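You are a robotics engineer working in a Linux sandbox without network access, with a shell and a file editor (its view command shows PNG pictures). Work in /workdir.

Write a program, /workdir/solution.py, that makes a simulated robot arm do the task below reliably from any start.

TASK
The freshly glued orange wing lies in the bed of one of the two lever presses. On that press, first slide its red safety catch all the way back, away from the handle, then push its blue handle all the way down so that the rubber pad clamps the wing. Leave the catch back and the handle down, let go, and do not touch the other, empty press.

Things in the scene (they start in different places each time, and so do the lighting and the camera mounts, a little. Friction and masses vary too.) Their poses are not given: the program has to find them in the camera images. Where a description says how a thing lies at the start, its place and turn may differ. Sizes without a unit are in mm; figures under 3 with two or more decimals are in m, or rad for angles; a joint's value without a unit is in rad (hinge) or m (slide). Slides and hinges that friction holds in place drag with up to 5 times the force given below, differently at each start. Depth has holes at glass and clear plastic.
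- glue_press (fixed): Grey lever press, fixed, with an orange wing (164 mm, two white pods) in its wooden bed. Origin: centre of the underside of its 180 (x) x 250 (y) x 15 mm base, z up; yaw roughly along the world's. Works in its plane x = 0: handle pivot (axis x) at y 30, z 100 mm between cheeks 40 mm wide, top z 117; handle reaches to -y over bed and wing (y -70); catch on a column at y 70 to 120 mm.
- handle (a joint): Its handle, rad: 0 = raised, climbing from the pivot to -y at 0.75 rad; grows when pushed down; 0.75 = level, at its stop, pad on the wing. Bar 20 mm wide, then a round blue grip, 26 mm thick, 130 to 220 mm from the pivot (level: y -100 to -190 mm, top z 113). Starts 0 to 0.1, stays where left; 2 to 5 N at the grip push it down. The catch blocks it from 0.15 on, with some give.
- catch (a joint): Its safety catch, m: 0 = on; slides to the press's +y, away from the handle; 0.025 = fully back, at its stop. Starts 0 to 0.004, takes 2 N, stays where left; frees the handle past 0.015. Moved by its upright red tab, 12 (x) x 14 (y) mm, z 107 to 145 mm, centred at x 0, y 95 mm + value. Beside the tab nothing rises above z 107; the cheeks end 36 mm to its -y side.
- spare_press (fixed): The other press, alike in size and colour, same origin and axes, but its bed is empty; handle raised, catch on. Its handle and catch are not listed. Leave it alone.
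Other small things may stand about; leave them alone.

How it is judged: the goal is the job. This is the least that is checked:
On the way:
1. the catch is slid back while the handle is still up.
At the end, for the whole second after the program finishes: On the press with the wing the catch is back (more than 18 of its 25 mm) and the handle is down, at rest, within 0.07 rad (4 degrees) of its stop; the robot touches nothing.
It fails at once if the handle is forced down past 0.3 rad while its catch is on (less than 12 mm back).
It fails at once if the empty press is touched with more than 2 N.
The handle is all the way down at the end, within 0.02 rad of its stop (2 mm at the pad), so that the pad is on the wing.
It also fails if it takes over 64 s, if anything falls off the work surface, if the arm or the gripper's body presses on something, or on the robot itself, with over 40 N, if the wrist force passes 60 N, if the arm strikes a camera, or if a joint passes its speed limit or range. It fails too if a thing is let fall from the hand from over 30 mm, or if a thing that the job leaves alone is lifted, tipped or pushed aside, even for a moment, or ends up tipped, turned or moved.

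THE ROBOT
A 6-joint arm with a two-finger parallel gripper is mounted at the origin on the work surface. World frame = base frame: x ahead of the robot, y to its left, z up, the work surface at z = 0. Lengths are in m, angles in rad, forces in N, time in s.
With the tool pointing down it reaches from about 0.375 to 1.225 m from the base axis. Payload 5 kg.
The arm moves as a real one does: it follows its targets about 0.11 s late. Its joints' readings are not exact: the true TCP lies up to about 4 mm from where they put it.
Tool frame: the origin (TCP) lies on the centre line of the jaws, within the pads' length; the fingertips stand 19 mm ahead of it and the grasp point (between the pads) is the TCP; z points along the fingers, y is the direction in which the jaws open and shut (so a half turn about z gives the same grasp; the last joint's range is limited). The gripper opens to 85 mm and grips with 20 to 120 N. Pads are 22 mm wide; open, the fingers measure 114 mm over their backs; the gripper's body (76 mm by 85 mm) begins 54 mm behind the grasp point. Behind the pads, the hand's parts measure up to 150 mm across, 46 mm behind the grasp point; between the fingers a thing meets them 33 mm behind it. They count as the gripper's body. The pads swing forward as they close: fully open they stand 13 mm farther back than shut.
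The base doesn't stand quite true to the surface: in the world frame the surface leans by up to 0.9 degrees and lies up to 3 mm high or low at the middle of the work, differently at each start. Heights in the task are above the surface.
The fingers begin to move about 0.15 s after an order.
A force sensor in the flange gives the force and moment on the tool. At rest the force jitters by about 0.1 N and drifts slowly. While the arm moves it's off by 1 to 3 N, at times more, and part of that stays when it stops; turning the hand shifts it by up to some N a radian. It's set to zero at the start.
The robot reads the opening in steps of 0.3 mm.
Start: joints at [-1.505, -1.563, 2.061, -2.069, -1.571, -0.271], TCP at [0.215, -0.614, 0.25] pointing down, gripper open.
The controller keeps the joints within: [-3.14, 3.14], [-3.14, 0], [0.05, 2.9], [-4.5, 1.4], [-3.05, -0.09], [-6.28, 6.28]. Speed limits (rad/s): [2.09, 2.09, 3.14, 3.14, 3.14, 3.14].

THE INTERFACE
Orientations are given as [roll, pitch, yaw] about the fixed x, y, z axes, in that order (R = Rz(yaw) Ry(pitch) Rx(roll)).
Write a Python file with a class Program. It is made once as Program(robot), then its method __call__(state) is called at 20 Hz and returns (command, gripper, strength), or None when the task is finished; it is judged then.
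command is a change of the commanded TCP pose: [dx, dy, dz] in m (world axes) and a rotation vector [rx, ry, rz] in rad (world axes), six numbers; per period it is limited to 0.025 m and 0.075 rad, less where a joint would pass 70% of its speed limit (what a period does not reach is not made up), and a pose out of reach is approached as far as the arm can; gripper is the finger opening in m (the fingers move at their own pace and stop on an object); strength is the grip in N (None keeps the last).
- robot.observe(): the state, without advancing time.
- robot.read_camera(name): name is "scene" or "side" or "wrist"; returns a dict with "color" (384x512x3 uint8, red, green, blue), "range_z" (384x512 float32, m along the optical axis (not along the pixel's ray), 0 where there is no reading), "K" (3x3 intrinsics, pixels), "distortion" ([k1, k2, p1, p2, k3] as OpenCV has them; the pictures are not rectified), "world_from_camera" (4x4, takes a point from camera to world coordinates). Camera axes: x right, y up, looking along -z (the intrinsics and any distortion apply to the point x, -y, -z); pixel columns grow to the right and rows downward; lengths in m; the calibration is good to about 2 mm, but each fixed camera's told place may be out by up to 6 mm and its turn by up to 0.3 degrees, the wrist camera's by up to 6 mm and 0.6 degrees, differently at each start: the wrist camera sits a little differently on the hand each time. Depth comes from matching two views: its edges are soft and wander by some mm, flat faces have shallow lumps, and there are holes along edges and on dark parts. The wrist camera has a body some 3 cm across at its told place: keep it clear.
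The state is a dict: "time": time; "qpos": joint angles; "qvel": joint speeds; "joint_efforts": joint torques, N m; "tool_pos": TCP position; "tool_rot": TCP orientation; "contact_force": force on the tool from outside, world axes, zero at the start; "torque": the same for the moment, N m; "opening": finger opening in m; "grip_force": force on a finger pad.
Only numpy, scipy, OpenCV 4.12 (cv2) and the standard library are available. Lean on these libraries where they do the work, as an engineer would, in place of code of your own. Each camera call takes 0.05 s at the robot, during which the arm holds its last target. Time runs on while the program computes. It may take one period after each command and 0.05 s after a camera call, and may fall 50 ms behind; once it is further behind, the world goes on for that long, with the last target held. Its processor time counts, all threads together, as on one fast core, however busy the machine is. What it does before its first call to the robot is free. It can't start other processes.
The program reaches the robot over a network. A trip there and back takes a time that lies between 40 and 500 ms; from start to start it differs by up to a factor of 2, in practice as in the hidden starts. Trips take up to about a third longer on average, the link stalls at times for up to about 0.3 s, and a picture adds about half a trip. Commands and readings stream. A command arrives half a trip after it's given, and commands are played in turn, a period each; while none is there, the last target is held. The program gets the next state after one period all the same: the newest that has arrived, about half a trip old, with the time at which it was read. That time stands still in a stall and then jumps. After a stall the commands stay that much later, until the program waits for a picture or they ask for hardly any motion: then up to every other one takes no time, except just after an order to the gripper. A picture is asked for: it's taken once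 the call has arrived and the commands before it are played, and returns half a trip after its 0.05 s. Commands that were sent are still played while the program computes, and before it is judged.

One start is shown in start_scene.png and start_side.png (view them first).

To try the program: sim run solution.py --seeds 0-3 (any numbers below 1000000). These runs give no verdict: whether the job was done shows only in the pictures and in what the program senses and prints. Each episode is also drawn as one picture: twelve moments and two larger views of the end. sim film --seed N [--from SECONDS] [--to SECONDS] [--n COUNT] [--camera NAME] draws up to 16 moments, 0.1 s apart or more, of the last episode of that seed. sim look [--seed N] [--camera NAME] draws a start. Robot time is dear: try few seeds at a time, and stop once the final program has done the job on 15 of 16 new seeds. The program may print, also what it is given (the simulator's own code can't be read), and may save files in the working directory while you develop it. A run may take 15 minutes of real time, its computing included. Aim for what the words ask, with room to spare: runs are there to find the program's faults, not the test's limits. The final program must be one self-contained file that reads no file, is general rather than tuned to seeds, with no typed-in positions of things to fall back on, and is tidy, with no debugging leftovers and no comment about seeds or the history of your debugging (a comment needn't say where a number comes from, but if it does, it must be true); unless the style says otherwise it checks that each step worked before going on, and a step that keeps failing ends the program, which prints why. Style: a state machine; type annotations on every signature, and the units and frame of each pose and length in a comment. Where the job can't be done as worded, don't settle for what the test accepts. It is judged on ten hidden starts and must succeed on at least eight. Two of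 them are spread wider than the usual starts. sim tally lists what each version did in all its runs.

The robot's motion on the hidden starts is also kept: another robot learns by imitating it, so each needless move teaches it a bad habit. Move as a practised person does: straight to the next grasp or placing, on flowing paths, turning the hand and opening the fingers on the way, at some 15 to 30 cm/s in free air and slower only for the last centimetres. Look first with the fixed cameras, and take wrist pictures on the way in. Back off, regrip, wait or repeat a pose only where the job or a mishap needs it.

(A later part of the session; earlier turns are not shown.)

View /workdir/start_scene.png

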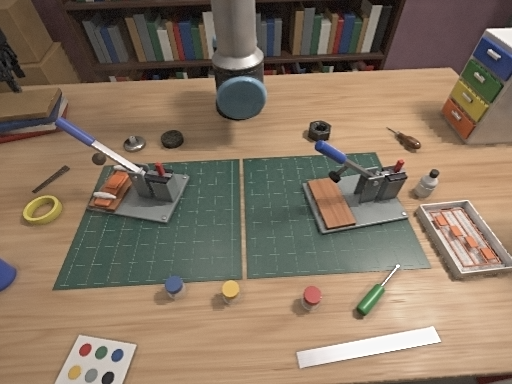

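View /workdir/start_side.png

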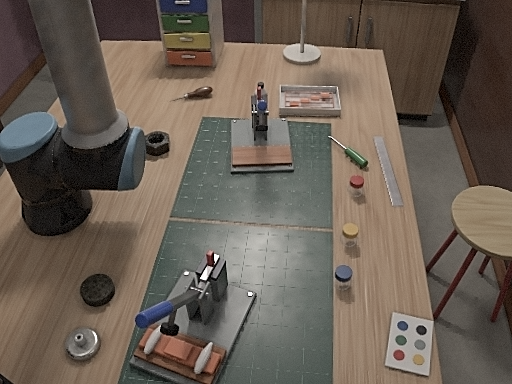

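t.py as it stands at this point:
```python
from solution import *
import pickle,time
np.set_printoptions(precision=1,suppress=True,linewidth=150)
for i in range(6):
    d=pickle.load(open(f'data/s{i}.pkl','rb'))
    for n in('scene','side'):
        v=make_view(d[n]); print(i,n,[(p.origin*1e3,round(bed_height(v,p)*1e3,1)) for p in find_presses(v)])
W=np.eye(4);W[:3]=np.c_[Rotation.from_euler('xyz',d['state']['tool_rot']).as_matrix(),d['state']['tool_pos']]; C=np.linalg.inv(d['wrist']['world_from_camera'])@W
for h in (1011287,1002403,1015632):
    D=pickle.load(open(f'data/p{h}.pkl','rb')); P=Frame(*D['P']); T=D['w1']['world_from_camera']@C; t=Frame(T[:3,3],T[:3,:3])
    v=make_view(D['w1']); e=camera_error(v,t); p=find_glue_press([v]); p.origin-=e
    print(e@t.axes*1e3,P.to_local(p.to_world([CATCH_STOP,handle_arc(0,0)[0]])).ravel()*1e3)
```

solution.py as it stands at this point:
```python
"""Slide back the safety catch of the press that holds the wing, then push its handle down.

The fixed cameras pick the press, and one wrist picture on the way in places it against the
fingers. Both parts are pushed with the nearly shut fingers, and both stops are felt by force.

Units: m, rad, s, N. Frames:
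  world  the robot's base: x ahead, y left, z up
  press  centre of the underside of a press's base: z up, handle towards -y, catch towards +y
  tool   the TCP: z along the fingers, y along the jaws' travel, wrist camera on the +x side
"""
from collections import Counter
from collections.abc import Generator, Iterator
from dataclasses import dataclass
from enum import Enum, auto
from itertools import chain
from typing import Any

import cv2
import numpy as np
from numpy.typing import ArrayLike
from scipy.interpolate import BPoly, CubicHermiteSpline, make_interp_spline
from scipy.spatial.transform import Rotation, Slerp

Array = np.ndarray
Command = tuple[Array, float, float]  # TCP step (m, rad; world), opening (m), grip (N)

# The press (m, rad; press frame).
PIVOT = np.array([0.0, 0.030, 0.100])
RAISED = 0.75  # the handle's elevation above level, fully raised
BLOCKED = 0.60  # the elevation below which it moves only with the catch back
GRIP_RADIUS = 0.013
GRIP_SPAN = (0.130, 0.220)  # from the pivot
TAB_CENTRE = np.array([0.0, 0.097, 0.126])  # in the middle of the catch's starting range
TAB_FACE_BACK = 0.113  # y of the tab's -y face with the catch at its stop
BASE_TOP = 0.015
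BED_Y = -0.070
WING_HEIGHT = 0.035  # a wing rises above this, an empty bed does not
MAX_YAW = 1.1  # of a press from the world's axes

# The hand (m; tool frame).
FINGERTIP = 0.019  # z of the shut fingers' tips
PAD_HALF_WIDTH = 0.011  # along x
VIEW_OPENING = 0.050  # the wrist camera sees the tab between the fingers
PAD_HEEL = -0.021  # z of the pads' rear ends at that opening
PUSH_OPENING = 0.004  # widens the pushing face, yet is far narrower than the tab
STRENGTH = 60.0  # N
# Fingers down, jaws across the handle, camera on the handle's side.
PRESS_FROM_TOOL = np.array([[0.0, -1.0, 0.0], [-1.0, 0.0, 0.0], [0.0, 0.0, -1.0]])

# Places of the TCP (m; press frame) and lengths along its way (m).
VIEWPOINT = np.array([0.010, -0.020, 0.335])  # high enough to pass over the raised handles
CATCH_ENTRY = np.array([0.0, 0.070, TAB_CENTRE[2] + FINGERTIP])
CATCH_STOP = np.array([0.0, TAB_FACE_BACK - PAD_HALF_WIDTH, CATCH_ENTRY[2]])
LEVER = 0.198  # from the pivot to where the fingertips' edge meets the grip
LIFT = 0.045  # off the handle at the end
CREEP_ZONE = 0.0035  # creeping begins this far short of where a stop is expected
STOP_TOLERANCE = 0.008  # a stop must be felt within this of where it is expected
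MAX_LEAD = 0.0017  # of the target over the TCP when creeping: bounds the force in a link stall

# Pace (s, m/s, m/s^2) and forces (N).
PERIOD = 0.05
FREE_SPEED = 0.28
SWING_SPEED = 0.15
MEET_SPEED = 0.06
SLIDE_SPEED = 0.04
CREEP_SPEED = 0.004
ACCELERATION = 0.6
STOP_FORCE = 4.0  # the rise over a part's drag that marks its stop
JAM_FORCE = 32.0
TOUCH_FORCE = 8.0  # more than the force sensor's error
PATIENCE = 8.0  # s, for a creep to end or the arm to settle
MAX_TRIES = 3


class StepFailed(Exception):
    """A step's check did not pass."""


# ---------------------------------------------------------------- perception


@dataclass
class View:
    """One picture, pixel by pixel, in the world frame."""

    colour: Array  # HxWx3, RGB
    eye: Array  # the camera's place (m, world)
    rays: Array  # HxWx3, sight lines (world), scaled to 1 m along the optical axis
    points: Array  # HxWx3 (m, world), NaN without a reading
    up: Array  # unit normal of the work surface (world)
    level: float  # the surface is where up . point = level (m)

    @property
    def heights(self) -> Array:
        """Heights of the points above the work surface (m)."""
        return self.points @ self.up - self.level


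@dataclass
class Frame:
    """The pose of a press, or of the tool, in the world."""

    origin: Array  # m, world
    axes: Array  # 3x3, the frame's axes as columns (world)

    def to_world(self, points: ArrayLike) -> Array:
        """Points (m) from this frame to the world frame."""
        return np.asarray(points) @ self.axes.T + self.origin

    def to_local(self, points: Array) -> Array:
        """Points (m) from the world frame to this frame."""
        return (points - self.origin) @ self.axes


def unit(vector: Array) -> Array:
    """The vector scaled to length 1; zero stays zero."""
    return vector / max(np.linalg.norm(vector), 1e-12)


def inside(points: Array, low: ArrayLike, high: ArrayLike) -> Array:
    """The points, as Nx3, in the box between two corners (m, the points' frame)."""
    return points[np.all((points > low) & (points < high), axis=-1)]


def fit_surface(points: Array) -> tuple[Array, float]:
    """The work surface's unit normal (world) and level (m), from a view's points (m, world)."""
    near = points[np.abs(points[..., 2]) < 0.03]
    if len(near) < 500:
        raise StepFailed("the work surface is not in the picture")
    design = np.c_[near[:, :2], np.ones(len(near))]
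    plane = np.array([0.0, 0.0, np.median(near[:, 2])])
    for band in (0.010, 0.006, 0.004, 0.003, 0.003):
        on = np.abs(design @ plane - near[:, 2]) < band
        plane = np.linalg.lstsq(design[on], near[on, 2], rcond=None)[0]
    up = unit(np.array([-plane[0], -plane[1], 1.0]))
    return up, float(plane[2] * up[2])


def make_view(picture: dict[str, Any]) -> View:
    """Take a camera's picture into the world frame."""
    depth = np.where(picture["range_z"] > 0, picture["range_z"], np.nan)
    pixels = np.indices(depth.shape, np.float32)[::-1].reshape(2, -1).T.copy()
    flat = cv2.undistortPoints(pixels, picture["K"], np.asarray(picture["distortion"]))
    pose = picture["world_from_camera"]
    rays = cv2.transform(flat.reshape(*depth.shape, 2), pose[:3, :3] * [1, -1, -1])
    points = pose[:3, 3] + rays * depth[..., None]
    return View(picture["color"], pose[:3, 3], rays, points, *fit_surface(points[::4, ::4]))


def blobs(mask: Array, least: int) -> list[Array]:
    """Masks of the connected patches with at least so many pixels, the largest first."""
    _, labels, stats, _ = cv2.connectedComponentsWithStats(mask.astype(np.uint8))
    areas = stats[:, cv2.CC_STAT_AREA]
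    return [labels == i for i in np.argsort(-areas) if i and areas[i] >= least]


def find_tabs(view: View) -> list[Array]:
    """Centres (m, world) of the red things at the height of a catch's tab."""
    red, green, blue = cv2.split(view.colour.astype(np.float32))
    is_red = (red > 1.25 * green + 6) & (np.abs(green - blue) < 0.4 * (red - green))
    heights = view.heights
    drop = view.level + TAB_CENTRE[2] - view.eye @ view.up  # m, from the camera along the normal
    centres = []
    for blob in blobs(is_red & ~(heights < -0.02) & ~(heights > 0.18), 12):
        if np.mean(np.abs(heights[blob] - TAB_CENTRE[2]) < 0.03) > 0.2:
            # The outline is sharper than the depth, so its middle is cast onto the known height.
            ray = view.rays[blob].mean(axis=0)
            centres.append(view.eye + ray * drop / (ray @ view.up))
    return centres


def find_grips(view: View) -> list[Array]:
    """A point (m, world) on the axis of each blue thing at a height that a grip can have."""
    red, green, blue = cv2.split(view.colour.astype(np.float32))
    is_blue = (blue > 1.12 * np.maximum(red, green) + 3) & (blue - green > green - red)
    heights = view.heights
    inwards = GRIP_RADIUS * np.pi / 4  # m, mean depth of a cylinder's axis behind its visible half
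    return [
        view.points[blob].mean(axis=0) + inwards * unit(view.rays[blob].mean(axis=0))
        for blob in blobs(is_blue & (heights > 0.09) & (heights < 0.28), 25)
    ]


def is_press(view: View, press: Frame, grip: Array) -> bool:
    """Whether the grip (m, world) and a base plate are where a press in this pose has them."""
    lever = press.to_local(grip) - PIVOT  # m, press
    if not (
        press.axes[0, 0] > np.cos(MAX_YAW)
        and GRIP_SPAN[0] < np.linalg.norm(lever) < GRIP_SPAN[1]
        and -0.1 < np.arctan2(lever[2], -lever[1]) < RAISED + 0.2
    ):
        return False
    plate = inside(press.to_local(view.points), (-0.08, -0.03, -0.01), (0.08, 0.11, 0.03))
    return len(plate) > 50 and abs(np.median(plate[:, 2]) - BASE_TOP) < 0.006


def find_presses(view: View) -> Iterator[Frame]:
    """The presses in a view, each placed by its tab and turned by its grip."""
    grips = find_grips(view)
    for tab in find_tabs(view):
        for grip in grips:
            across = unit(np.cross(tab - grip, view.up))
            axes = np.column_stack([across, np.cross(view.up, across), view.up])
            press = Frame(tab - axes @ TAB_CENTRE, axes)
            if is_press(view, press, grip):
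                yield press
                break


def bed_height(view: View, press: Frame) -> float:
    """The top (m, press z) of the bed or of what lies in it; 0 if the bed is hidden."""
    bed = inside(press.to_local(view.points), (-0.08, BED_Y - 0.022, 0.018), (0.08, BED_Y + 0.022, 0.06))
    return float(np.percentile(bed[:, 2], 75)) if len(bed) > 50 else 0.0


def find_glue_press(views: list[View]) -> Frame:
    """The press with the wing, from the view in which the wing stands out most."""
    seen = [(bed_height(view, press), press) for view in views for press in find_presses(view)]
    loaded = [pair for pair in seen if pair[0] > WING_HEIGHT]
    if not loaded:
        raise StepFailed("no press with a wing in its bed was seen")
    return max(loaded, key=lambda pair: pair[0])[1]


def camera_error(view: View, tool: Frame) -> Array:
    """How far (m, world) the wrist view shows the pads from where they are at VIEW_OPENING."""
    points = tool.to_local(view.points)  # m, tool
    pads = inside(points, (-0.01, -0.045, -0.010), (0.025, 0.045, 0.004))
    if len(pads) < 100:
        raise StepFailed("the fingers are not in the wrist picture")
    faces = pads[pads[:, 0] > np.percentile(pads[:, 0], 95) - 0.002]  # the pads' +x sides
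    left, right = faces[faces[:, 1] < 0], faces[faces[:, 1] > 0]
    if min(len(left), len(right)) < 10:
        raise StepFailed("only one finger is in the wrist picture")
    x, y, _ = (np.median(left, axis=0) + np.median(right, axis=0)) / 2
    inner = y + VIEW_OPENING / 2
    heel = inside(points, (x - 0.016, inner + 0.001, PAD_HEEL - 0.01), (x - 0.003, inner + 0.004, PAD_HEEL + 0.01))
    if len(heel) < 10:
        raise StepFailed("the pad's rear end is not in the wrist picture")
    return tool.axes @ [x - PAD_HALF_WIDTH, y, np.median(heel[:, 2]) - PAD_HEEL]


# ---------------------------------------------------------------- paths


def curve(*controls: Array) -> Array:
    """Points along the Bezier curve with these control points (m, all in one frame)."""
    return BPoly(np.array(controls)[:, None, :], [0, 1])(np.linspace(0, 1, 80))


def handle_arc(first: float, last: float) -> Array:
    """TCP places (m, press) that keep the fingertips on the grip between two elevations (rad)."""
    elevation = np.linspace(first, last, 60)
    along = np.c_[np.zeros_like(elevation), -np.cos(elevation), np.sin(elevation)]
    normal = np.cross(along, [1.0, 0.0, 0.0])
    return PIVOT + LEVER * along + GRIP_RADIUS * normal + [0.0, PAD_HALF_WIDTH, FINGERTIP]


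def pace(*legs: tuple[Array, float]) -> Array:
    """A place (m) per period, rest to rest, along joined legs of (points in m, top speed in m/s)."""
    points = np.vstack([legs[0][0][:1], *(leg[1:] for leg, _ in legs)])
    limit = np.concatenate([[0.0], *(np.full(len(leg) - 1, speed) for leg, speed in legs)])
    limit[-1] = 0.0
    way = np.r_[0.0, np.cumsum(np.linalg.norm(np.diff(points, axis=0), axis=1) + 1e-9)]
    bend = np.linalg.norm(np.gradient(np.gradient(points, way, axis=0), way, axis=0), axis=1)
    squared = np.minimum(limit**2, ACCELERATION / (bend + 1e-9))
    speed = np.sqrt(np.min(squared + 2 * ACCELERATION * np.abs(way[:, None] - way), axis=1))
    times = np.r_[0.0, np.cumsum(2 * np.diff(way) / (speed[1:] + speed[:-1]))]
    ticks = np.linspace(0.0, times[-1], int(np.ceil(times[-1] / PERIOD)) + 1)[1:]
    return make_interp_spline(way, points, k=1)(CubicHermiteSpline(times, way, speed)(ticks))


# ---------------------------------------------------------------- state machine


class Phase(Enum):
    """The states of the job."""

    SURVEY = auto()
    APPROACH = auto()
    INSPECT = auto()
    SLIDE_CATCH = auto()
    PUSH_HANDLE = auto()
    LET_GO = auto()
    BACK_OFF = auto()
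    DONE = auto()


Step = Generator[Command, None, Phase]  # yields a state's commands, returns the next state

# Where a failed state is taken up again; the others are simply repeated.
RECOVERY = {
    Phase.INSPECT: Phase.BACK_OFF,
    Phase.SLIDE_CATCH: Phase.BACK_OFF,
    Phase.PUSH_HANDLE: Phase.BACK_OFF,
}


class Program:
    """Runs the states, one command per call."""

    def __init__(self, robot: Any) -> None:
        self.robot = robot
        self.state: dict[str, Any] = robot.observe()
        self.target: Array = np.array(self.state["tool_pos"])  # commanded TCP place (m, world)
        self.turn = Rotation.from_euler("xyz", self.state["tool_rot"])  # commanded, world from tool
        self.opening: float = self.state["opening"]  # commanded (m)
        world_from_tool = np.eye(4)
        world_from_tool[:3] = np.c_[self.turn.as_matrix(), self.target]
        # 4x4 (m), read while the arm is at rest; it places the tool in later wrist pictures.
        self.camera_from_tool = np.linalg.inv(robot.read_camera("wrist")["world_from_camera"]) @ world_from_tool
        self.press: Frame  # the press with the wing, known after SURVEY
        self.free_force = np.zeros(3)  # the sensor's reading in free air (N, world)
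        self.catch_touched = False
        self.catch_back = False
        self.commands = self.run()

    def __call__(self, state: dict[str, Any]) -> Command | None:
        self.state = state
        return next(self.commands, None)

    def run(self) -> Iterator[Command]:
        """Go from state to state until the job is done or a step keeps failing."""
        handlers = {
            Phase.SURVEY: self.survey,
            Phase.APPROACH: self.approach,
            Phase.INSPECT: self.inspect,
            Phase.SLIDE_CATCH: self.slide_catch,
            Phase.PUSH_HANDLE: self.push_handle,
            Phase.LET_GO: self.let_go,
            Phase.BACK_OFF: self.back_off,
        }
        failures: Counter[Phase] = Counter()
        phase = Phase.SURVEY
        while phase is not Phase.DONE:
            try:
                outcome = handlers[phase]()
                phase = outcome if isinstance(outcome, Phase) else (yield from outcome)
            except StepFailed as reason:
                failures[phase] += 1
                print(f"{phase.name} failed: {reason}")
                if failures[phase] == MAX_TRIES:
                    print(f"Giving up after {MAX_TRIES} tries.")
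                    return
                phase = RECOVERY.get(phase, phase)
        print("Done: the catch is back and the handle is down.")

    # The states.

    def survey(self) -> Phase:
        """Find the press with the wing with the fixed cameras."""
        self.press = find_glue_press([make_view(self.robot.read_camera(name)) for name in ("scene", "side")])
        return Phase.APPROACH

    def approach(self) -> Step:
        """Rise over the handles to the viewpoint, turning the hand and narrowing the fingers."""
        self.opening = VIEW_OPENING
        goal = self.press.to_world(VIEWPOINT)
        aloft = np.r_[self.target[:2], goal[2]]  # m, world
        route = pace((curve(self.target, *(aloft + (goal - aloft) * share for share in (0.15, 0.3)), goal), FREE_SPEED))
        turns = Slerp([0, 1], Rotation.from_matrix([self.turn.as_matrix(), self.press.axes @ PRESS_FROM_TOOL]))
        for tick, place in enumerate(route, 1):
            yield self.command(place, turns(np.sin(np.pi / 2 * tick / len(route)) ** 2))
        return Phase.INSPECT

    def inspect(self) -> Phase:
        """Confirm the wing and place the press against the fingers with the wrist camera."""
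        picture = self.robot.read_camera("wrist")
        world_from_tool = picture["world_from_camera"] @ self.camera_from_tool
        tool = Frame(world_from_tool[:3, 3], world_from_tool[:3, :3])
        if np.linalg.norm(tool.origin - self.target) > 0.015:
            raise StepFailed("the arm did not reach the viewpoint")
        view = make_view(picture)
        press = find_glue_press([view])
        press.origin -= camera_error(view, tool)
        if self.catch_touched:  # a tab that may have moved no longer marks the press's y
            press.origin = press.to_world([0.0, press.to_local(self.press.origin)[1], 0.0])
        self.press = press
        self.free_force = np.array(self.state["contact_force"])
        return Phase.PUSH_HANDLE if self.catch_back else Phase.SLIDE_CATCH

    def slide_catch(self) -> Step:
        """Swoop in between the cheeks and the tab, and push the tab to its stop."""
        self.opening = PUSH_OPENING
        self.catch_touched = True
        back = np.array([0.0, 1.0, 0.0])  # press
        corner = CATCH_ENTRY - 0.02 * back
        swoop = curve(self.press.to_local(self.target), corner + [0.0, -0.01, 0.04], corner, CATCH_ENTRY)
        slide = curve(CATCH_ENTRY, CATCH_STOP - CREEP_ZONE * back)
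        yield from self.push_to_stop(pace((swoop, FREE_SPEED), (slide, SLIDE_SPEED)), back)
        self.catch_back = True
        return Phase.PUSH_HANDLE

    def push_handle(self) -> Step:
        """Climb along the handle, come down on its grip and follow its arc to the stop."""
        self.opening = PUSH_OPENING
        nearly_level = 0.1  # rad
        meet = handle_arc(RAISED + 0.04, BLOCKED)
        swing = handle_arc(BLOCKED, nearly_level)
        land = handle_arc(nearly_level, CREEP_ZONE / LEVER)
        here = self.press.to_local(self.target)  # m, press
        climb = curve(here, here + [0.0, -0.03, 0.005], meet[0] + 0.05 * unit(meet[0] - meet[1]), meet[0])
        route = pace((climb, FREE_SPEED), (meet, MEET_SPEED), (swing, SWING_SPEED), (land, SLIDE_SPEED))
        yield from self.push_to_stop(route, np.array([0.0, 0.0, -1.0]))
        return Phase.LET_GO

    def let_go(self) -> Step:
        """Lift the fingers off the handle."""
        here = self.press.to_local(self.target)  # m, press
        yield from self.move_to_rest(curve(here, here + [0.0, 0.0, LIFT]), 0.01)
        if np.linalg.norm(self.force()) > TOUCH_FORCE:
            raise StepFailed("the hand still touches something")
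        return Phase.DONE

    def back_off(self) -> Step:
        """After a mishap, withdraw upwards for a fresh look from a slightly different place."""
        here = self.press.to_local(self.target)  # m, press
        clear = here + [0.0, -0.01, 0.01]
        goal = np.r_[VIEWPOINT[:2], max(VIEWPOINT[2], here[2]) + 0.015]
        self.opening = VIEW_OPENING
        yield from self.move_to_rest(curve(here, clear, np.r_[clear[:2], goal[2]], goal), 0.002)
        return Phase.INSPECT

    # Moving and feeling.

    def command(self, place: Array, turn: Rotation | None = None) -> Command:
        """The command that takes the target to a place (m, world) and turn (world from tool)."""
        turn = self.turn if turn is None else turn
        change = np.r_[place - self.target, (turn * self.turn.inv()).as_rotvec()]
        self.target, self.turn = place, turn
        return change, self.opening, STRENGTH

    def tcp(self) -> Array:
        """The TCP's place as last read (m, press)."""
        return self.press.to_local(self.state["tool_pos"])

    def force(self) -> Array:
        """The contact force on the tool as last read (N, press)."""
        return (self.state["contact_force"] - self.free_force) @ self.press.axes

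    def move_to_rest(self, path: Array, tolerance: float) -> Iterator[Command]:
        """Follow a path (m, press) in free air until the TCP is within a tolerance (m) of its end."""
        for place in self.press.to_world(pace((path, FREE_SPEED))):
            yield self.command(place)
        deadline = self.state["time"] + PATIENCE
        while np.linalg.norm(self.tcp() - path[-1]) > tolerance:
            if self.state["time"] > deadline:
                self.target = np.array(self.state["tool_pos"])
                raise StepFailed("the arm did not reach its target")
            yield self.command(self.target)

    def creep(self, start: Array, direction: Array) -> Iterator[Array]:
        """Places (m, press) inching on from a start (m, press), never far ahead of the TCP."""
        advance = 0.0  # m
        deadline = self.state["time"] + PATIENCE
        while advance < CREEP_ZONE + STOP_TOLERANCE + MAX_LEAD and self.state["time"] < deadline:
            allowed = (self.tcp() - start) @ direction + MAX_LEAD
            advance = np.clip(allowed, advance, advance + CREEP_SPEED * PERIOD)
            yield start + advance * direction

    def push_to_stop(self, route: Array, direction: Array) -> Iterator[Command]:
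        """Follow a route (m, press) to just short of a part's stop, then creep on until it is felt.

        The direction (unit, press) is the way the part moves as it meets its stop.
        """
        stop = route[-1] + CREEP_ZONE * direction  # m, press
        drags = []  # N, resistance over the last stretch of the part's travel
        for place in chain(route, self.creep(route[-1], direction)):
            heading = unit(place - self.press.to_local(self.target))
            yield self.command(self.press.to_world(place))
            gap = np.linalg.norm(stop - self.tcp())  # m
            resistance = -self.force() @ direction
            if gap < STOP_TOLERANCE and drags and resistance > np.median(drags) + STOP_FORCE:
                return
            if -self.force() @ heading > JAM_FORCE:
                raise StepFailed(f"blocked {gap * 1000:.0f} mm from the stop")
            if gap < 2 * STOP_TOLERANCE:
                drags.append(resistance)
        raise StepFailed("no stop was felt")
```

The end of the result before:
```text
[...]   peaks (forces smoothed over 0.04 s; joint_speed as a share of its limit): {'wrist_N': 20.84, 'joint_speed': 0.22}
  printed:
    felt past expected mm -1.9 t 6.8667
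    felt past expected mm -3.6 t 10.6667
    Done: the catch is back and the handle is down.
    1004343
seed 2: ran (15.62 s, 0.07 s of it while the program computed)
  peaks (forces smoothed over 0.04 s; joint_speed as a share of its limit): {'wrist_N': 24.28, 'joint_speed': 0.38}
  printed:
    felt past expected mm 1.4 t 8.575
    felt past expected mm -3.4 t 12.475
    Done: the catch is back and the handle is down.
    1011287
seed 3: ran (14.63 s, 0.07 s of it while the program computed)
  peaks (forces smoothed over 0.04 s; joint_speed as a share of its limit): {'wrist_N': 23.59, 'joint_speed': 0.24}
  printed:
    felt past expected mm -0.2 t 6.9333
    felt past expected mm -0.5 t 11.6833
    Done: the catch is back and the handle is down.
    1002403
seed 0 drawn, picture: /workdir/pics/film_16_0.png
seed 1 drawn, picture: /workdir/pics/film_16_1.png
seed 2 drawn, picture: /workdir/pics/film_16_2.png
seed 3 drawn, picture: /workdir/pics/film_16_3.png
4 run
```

```bash
cd /workdir; cat > w.py <<'E'
from solution import *
import pickle
np.set_printoptions(precision=1,suppress=True,linewidth=200)
rows=[]
for h in (993900,1004343,1011287,1002403):
    D=pickle.load(open(f'data/r{h}.pkl','rb')); pic=D['pics'][3][1]; v=make_view(pic); T=pic['world_from_camera']@D['cft']; t=Frame(T[:3,3],T[:3,:3])
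    e=camera_error(v,t)@t.axes; Q=(t.to_local(v.points)-[e[0],e[1],0]).reshape(-1,3)*1e3
    q=inside(Q,(-5,26,-31),(8,29,-11)); print(h,e*1e3,np.histogram(q[:,2],np.arange(-31,-10))[0], [ (make_view(D['pics'][k][1]).up@D['P'][1])[:2]*1e3 for k in(1,2)])
    row=[]
    for i,q in((1,Q[abs(Q[:,0]-2)<6]),(0,Q[abs(Q[:,1]-28)<3])):
        im=np.full((420,700,3),255,np.uint8)
        for g in range(-70,71,10):
            cv2.line(im,(350+g*5,0),(350+g*5,480),(200,200,200) if g else (0,0,255));cv2.line(im,(0,320+g*5),(700,320+g*5),(200,200,200) if g else (0,0,255))
        u=(350+q[:,i]*5).astype(int);w=(320+q[:,2]*5).astype(int);ok=(u>=0)&(u<700)&(w>=0)&(w<420); im[w[ok],u[ok]]=0; row.append(im)
    r,g,b=cv2.split(v.colour.astype(np.float32)); m=(r>1.25*g+6)&(abs(g-b)<.4*(r-g))
    c=cv2.resize(v.colour[250:320,255:325,::-1],None,fx=6,fy=6,interpolation=0); mm=cv2.resize(np.uint8(m[250:320,255:325]),None,fx=6,fy=6,interpolation=0)
    cv2.drawContours(c,cv2.findContours(mm,1,1)[0],-1,(0,255,0)); rows.append(np.hstack(row+[c]))
cv2.imwrite('a.png',np.vstack(rows))
E
python3 w.py
```

View /workdir/a.png

View /workdir/pics/film_16_3.png

```text
993900 [-3.1  1.5 -3.6] [ 61  57  63  72  53  56  80 122  80  17   6   7   6   9  14  10  18  17  18  17] [array([10.7,  0.4]), array([7.6, 2.3])]
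1004343 [-2.5 -4.1 -4. ] [22 25 36 44 49 69 59 85 61 21  1  2  2  3  1  1  1  1  2  4] [array([-2.9,  7.1]), array([-1.4, 10.7])]
1011287 [-4.6  0.6 -3.5] [18 28 49 63 55 55 51 56 98 79 21  1  0  0  0  0  0  0  2  1] [array([-5.7, -0.4]), array([-13.2,   2.5])]
1002403 [ 0.4 -0.4 -5.5] [ 60  67  77  67  77 101 111  19   5   0   3   1   2   1   1   1   0   0   3   2] [array([ 4.8, 12.6]), array([ 4.9, 16.2])]
```

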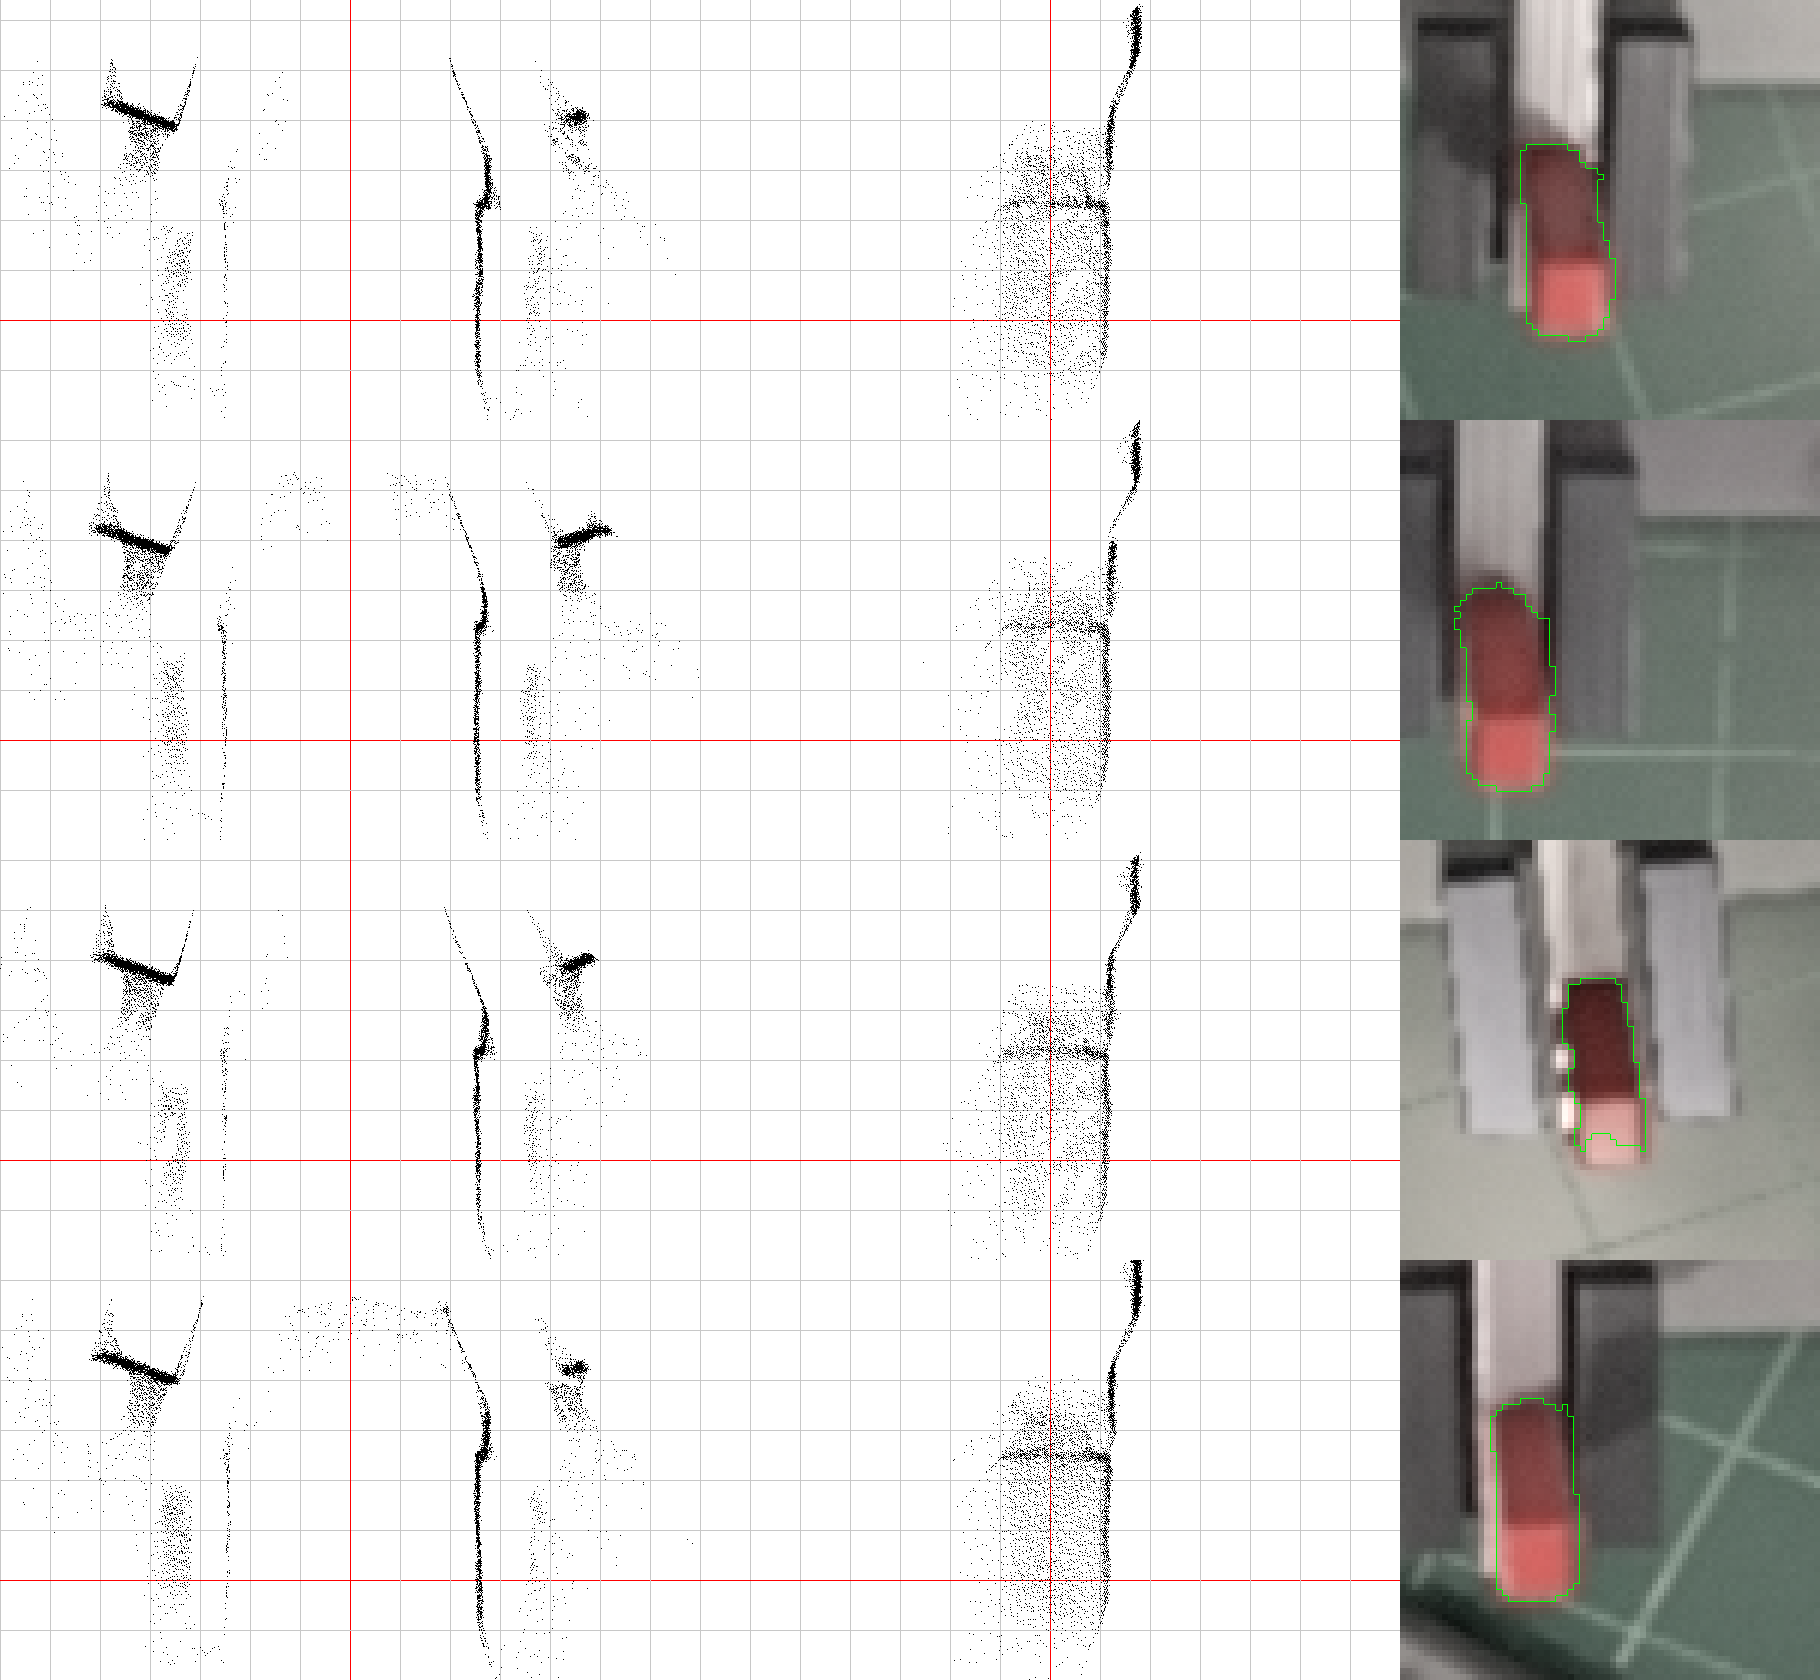

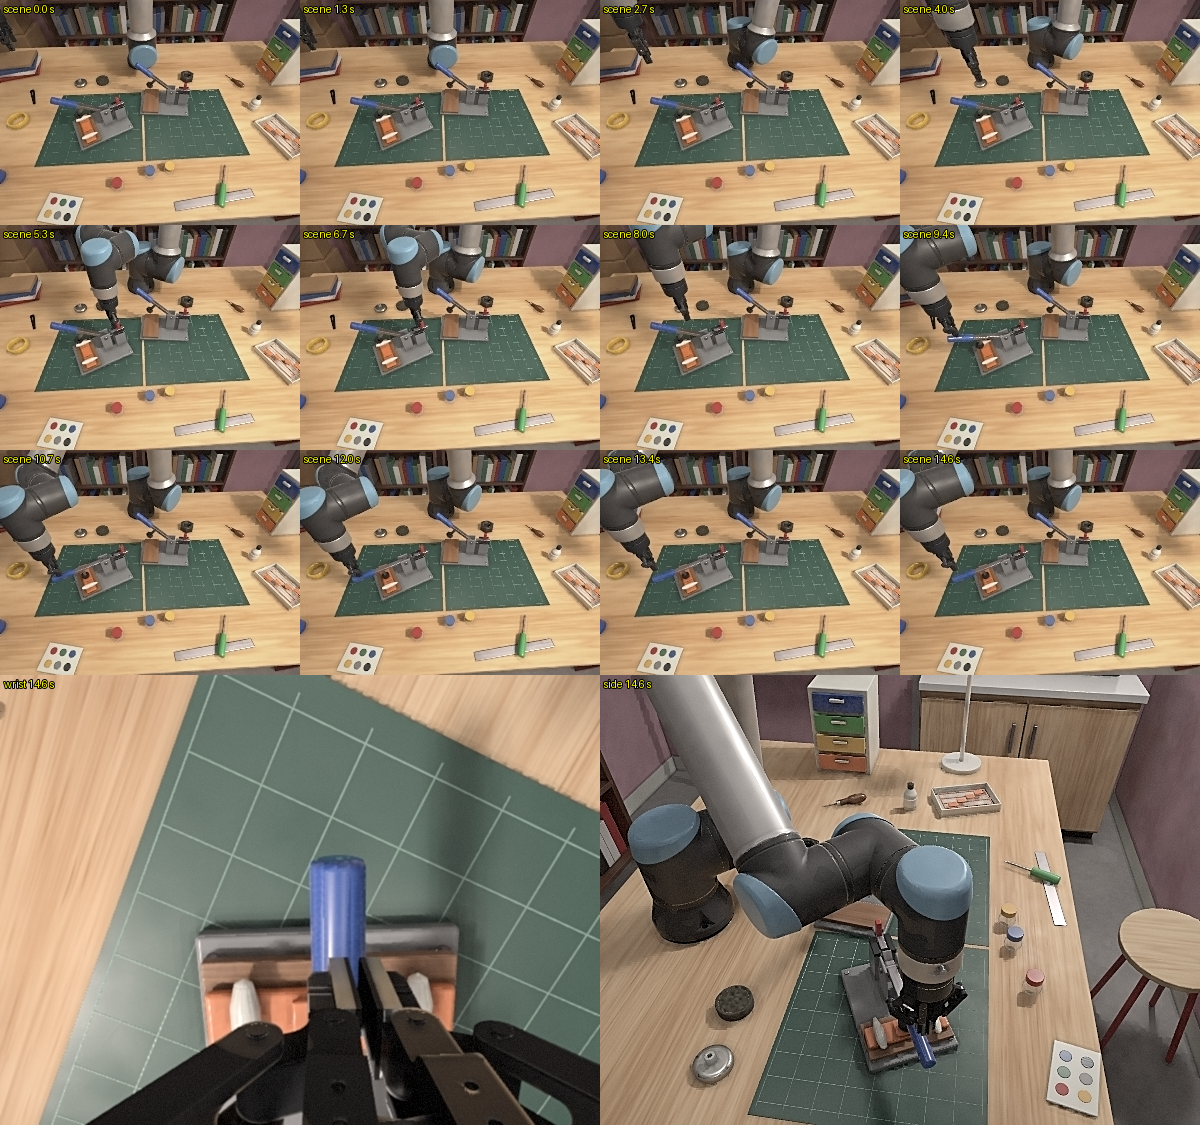

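```bash
cd /workdir; python3 - <<'E'
s=open('solution.py').read()
a=s.index("    inner = y + VIEW_OPENING / 2"); b=s.index("\n\n# ---------------------------------------------------------------- paths")
s=s[:a]+'''    error = np.array([x - PAD_HALF_WIDTH, y, 0.0])  # m, tool
    ledge = inside(points - error - FINGER_LEDGE, (-0.006, -0.003, -0.010), (0.006, 0.003, 0.010))
    if len(ledge) < 10:
        raise StepFailed("the finger's ledge is not in the wrist picture")
    error[2] = np.median(ledge[:, 2])
    return tool.axes @ error
'''+s[b:]
s=s.replace("PAD_HEEL = -0.021  # z of the pads' rear ends at that opening","FINGER_LEDGE = np.array([0.002, -0.040, -0.038])  # a flat behind one pad, at that opening")
s=s.replace("shows the pads from","shows the fingers from")
a=s.index("    is_red = "); b=s.index("    return centres")
s=s[:a]+'''    excess = red - green
    is_red = (excess > np.minimum(0.25 * green + 6, 32)) & (np.abs(green - blue) < 0.4 * excess)
    at_height = np.abs(view.heights - TAB_CENTRE[2]) < 0.03
    at_height = cv2.dilate(at_height.astype(np.uint8), np.ones((7, 7))) > 0  # spans holes at edges
    drop = view.level + TAB_CENTRE[2] - view.eye @ view.up  # m, from the camera along the normal
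    # The outline is sharper than the depth, so its middle is cast onto the tab's known height.
    rays = [view.rays[blob].mean(axis=0) for blob in blobs(is_red & at_height, 20)]
    return [view.eye + ray * drop / (ray @ view.up) for ray in rays]
'''+s[b+len("    return centres\n"):]
open('solution.py','w').write(s)
E
python3 t.py
cat > e.py <<'E'
from solution import *
import pickle,glob,os,sys
np.set_printoptions(precision=1,suppress=True,linewidth=220,floatmode='fixed')
fs=sorted(glob.glob('data/r*.pkl'),key=os.path.getmtime)[-int(sys.argv[1]):]; ims=[]
for f in fs:
    D=pickle.load(open(f,'rb')); pic=D['pics'][3][1]; v=make_view(pic); T=pic['world_from_camera']@D['cft']; t=Frame(T[:3,3],T[:3,:3])
    e=camera_error(v,t); P=find_glue_press([v]); P.origin-=e; L=D['log']; m=D['marks']
    fc=P.to_local(L[m[0],4:7])[1]-CATCH_STOP[1]; fh=.132-P.to_local(L[m[-1],4:7])[2]
    tilt=np.mean([make_view(D['pics'][k][1]).up@P.axes for k in(1,2)],0)[:2]
    w=make_view(D['pics'][-3][1]); l=P.to_local(w.points-e); g=(abs(l[...,1]+.18)<.005)&(abs(l[...,0])<.03)&(abs(l[...,2]-.11)<.02)&(w.colour[...,2]>w.colour[...,0]*1.1)
    gx=np.mean(np.percentile(l[g,0],[3,97])); top=np.median(w.heights[g&(abs(l[...,0]-gx)<.003)])
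    s0,s1=make_view(D['pics'][1][1]),make_view(D['pics'][-2][1]); mv=[]
    ps=sorted(find_presses(s0),key=lambda p:np.linalg.norm(p.origin-P.origin))
    for p in ps:
        c=[p.to_local(x)-TAB_CENTRE for x in find_tabs(s1)]; c=[x for x in c if np.linalg.norm(x)<.04]; mv.append(c[0][1]*1e3 if c else np.nan)
    F=np.linalg.norm(L[:,7:10],axis=1); C=find_glue_press([s0,make_view(D['pics'][2][1])])
    print(f[6:-4].rjust(7),'o',P.origin[:2]*1e3,'yaw %.0f sep %.0f'%(np.degrees(np.arcsin(P.axes[1,0])),1e3*np.linalg.norm(ps[0].origin-ps[-1].origin)),'n',len(list(find_presses(v))),'coarse',P.to_local(C.origin)[:2]*1e3,'cam',e@t.axes*1e3,'tilt',tilt*1e3,'| felt %.1f %.1f | gripx %.1f top %.1f'%(fc*1e3,fh*1e3,gx*1e3,top*1e3),'tabs',np.array(mv),'F %.0f %.0f'%(F[:m[0]+20].max(),F[m[0]+20:].max()))
    ims.append(np.hstack([cv2.resize(D['pics'][k][1]['color'],None,fx=.5,fy=.5,interpolation=cv2.INTER_AREA) for k in(-3,-2)]))
while len(ims)%4: ims.append(ims[0]*0)
cv2.imwrite('a.png',np.vstack([np.hstack(ims[i:i+4]) for i in range(0,len(ims),4)])[...,::-1])
E
python3 e.py 4
```

```text
0 scene [(array([ 431.6, -207.1,    6.9]), 27.6), (array([424.2, 214.1,  12. ]), 41.8)]
0 side [(array([ 437.1, -208.3,    0.2]), 27.3), (array([426.7, 216.6,   4.3]), 42.6)]
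1 scene [(array([ 577. , -266.7,   -4.9]), 44.0), (array([608.6, 230.3,  -4.3]), 27.9)]
1 side [(array([ 578.6, -269.5,   -3.1]), 42.3), (array([607.8, 216.5,  -4.3]), 27.0)]
2 scene [(array([ 587.2, -211.8,   -4.7]), 28.3), (array([409.7, 125.7,   0.2]), 43.8)]
2 side [(array([ 593. , -215.8,   -2.3]), 27.4), (array([419.3, 117.6,   0. ]), 41.1)]
3 scene [(array([ 536.6, -197.8,   -5.3]), 44.7), (array([399.2, 119. ,  -6.5]), 27.3)]
3 side [(array([ 537.4, -194.7,   -7.6]), 39.4), (array([408. , 115. , -10.1]), 28.4)]
4 scene [(array([507.3, 282.8,   9.4]), 42.9), (array([ 496.6, -127.4,   10.2]), 27.7)]
4 side [(array([503.5, 276.5,   7. ]), 39.5), (array([ 494.7, -131.1,    7.6]), 26.4)]
5 scene [(array([ 521.8, -226.7,   -2.6]), 43.9), (array([575.1, 132.7,   1.1]), 27.7)]
5 side [(array([ 518.8, -231. ,    1.5]), 42.9), (array([574.5, 127.5,   6.5]), 29.2)]
[-4.7  0.6  1.2] [  -7.1  101.6  145.9    8.7 -156.9  133. ]
[ 0.4 -0.3 -2.9] [   0.4  105.3  151.5    5.2 -153.5  135.1]
[ 1.4 -0.3  3.9] [  -6.   103.   140.7   -0.2 -155.9  127.8]
1004343 o [ 578.1 -259.5] yaw 1 sep 499 n 1 coarse [-0.6 -7.3] cam [-2.5 -4.1 -0.5] tilt [-2.2  8.9] | felt -2.0 -0.1 | gripx 1.8 top 112.2 tabs [22.0 -0.0] F 21 21
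1002403 o [ 536.6 -192.3] yaw 26 sep 344 n 1 coarse [-3.9 -5.0] cam [ 0.4 -0.4 -2.7] tilt [ 4.8 14.4] | felt -0.4 2.3 | gripx 0.0 top 110.6 tabs [22.5  0.0] F 23 17
1011287 o [410.3 125.4] yaw -15 sep 383 n 1 coarse [-2.8 -0.1] cam [-4.6  0.6  1.1] tilt [-9.5  1.0] | felt -0.3 1.2 | gripx 2.9 top 111.6 tabs [22.9 -0.0] F 25 20
 993900 o [427.5 218.6] yaw -19 sep 421 n 1 coarse [ 0.8 -7.5] cam [-3.1  1.5 -1.7] tilt [9.1 1.3] | felt -0.7 0.4 | gripx 0.0 top 111.9 tabs [24.5  0.5] F 26 26
```

```bash
cd /workdir; python3 - <<'E'
s=open('solution.py').read()
s=s.replace("-0.040, -0.038]","-0.040, -0.037]").replace("STOP_FORCE = 4.0","STOP_FORCE = 6.0").replace("JAM_FORCE = 32.0","JAM_FORCE = 34.0")
a=s.index("def find_presses"); b=s.index("def bed_height")
s=s[:a]+'''def find_presses(view: View) -> list[Frame]:
    """The presses in a view, each placed by its tab and turned by its grip."""
    presses: list[Frame] = []
    for tab, grip in product(find_tabs(view), find_grips(view)):
        across = unit(np.cross(tab - grip, view.up))
        axes = np.column_stack([across, np.cross(view.up, across), view.up])
        press = Frame(tab - axes @ TAB_CENTRE, axes)
        is_new = all(np.linalg.norm(press.origin - other.origin) > BASE_WIDTH for other in presses)
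        if is_new and is_press(view, press, grip):
            presses.append(press)
    return presses


'''+s[b:]
s=s.replace("import chain","import chain, product").replace("BASE_TOP = 0.015\n","BASE_WIDTH = 0.180\nBASE_TOP = 0.015\n")
open('solution.py','w').write(s)
E
python3 e.py 4
python3 - <<'E'
import pickle,numpy as np
np.set_printoptions(precision=0,suppress=True,linewidth=200)
D=pickle.load(open('data/r1002403.pkl','rb'));L=D['log'];o,A=D['P']
print(np.linalg.norm(np.diff(L[:,1:4],axis=0),axis=1)*2e4); print((L[:,7:10]@A)[:,1]); print((L[:,7:10]@A)[:,2])
E
cat solution.py dbg_tail.py > dbg.py; cp dbg.py inj.py; cat >> inj.py <<'E'
_Q=Program
class Program(_Q):
    n=0;m=0
    def slide_catch(s):
        s.n+=1
        if s.n==1: s.press.origin=s.press.to_world([0,0,.028])
        return (yield from super().slide_catch())
    def push_handle(s):
        s.m+=1
        if s.m==1: s.press.origin=s.press.to_world([0,0,.03])
        return (yield from super().push_handle())
E
sim run inj.py --seeds 5; python3 e.py 1
cp solution.py reach.py; cat >> reach.py <<'E'
class Program(Program):
    def run(s):
        s.opening=.004
        for g in ([.17,-.25,.33],[.17,-.25,.13]):
            for p in pace((curve(s.target,np.array(g)),.28)): yield s.command(p)
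            for k in range(12): yield s.command(s.target)
            print(s.state['tool_pos'],s.state['qpos'])
E
sim run reach.py --seeds 1
```

```text
1004343 o [ 578.1 -259.5] yaw 1 sep 499 n 1 coarse [-0.6 -7.3] cam [-2.5 -4.1 -1.5] tilt [-2.2  8.9] | felt -2.0 -1.1 | gripx 1.8 top 112.2 tabs [22.0 -0.0] F 21 21
1002403 o [ 536.6 -192.3] yaw 26 sep 344 n 1 coarse [-3.9 -5.0] cam [ 0.4 -0.4 -3.7] tilt [ 4.8 14.4] | felt -0.3 1.3 | gripx 0.0 top 110.6 tabs [22.5  0.0] F 23 17
1011287 o [410.3 125.4] yaw -15 sep 383 n 1 coarse [-2.8 -0.1] cam [-4.6  0.6  0.1] tilt [-9.5  1.0] | felt -0.3 0.3 | gripx 2.9 top 111.6 tabs [22.9 -0.0] F 25 20
 993900 o [427.4 218.6] yaw -19 sep 421 n 1 coarse [ 0.8 -7.5] cam [-3.1  1.5 -2.7] tilt [9.1 1.3] | felt -0.7 -0.6 | gripx 0.0 top 111.9 tabs [24.5  0.5] F 26 26
[ 45.  75. 104. 134. 164. 194. 224. 254. 277. 279. 279. 279. 279. 279. 279. 279. 279. 279. 279. 279. 279. 279. 279. 279. 279. 279. 279. 279. 279. 279. 279. 279. 279. 279. 279. 279. 279. 277. 253.
 224. 194. 164. 134. 104.  75.  45.  15.  14.  43.  72. 101. 130. 158. 187. 216. 245. 270. 274. 274. 274. 274. 274. 271. 246. 217. 188. 159. 131. 103.  81.  52.  39.  39.  39.  39.  39.  39.  39.
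  39.  39.  39.  39.  39.  39.  37.  14.   0.   0.   0.   0.   0.   4.   4.   4.   4.   4.   4.   4.   4.   4.   4.   4.   4.   4.   4.   4.   4.   4.   4.   4.   4.   4.   4.   4.   4.  15.  44.
  74. 104. 133. 163. 192. 222. 252. 276. 278. 278. 278. 278. 278. 278. 278. 264. 234. 205. 175. 145. 119. 104.  80.  60.  60.  60.  60.  60.  60.  60.  60.  60.  60.  60.  60.  62.  85. 115. 143.
 149. 149. 149. 149. 149. 149. 149. 149. 146. 121.  91.  62.  41.  40.  40.  40.  40.  40.  40.  38.  15.   0.   0.   0.   0.   0.   0.   4.   4.   4.   4.   4.   4.   4.   3.   4.   4.   3.   4.
   4.   3.   3.   3.   1.   4.   4.   4.   2.   3.   3.   4.   3.   3.   2.  15.  45.  74. 104. 134. 156. 134. 104.  74.  45.  15.   0.   0.   0.   0.]
[ -0.   0.  -0.  -1.   0.  -0.  -0.  -1.  -0.  -1.  -1.  -0.  -1.  -1.  -2.  -2.  -1.  -1.  -3.  -2.  -3.  -2.  -3.   1.  -0.  -1.  -1.   1.  -1.  -0.   0.   1.  -1.  -1.   0.  -1.  -1.  -1.  -0.
  -1.  -1.   0.  -0.   0.  -1.   1.   1.   1.   0.   1.   1.   0.   1.   1.   1.   1.   1.  -0.  -0.   1.   0.   0.   0.  -0.  -1.   0.   1.   2.   2.   2.   2.   0.   1.  -0.   2.   2.   1.   1.
   1.  -0.  -0.   0.  -7.  -6.  -6.  -6.  -6.  -6.  -5.  -6.  -6.  -6.  -5.  -6.  -5.  -5.  -6.  -5.  -6.  -6.  -6.  -6.  -6.  -5.  -6.  -6.  -6.  -5.  -5.  -5.  -5.  -5.  -5.  -6.  -7.  -9. -11.
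 -12. -14. -16. -17. -17. -13.   1.   2.   2.   2.   2.  -0.   2.   3.   1.   1.  -0.   0.   0.   2.   2.   2.   1.   0.  -0.   2.   1.   0.   0.  -0.   1.   1.   1.   2.   1.   5.   5.   5.   3.
   3.   2.   4.   4.   3.   3.   4.   3.   1.   1.   1.   0.  -0.  -0.  -0.  -2.  -3.  -2.  -3.  -3.  -2.  -3.  -1.  -1.  -1.  -1.  -1.  -2.  -2.  -1.  -1.  -1.  -1.  -0.  -0.  -1.  -1.  -1.  -1.
  -1.  -1.  -2.  -1.  -1.  -1.  -1.  -2.  -2.  -2.  -1.  -2.  -2.  -2.  -1.  -0.   0.   1.   2.   3.   3.   3.  -1.   1.   1.   1.   1.   1.   1.   0.   2.]
[ -0.  -0.  -0.  -0.  -0.  -1.  -1.  -1.  -0.  -1.   0.  -0.  -0.  -2.  -1.   2.   0.   1.   1.   1.   0.  -2.  -0.  -0.   0.   0.   1.  -2.   1.  -0.  -1.   1.   1.  -1.   0.  -2.  -2.  -2.   0.
  -0.   0.  -1.  -1.  -1.  -1.  -1.  -0.  -1.   0.   0.   0.   1.   1.   1.   1.   1.   2.   2.   2.   1.   1.   0.   1.   2.  -0.   1.   2.   1.  -0.   1.   0.   0.  -1.  -0.  -2.  -0.  -1.  -0.
  -0.   1.   0.   0.  -2.  -6.  -4.  -5.  -5.  -5.  -6.  -5.  -5.  -5.  -5.  -5.  -5.  -6.  -6.  -5.  -5.  -6.  -5.  -5.  -5.  -5.  -6.  -5.  -5.  -5.  -5.  -5.  -5.  -5.  -5.  -5.  -6.  -8.  -9.
 -10. -12. -13. -14. -15. -12.   0.  -1.  -1.  -1.  -0.   0.  -1.  -1.  -0.   0.  -0.   1.   2.   2.   1.   2.   1.   1.   1.   2.   2.   1.   2.   2.   1.   1.   1.   0.   1.   3.   4.   5.   4.
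   4.   4.   4.   5.   4.   5.   6.   5.   6.   6.   7.   7.   7.   7.   7.   7.   6.   6.   5.   6.   6.   5.   5.   5.   6.   5.   6.   5.   5.   5.   5.   5.   5.   5.   5.   5.   5.   5.   5.
   5.   5.   5.   5.   5.   5.   5.   5.   5.   5.   5.   5.   5.   5.   7.   8.  10.  12.  14.  15.  17.  15.   6.  -1.  -1.  -0.  -0.   1.   1.   1.   1.]
seed 5: ran (31.59 s, 0.06 s of it while the program computed)
  peaks (forces smoothed over 0.04 s; joint_speed as a share of its limit): {'wrist_N': 19.69, 'joint_speed': 0.29}
  printed:
    SLIDE_CATCH failed: no stop was felt
    felt past expected mm 0.7 t 14.5333
    PUSH_HANDLE failed: no stop was felt
    felt past expected mm 0.8 t 28.7333
    Done: the catch is back and the handle is down.
    1000232
seed 5 drawn, picture: /workdir/pics/film_17_5.png
1 run
1000232 o [ 519.5 -221.4] yaw -19 sep 363 n 1 coarse [ 3.9 -4.3] cam [3.9 1.2 1.4] tilt [-5.4  5.6] | felt 0.6 1.0 | gripx 2.8 top 111.1 tabs [22.4  0.0] F 16 21
seed 1: ran (6.02 s)
  peaks (forces smoothed over 0.04 s; joint_speed as a share of its limit): {'wrist_N': 0.92, 'joint_speed': 0.31}
  printed:
    [ 0.16999848 -0.25000614  0.33001372] [-1.58689569 -2.38034089  2.38545244 -1.57605531 -1.57079185 -0.35289419]
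    [ 0.16999697 -0.24998967  0.12999838] [-1.58689682 -2.2415931   2.71481954 -2.04409284 -1.57079737 -0.35289663]
seed 1 drawn, picture: /workdir/pics/film_18_1.png
1 run
```

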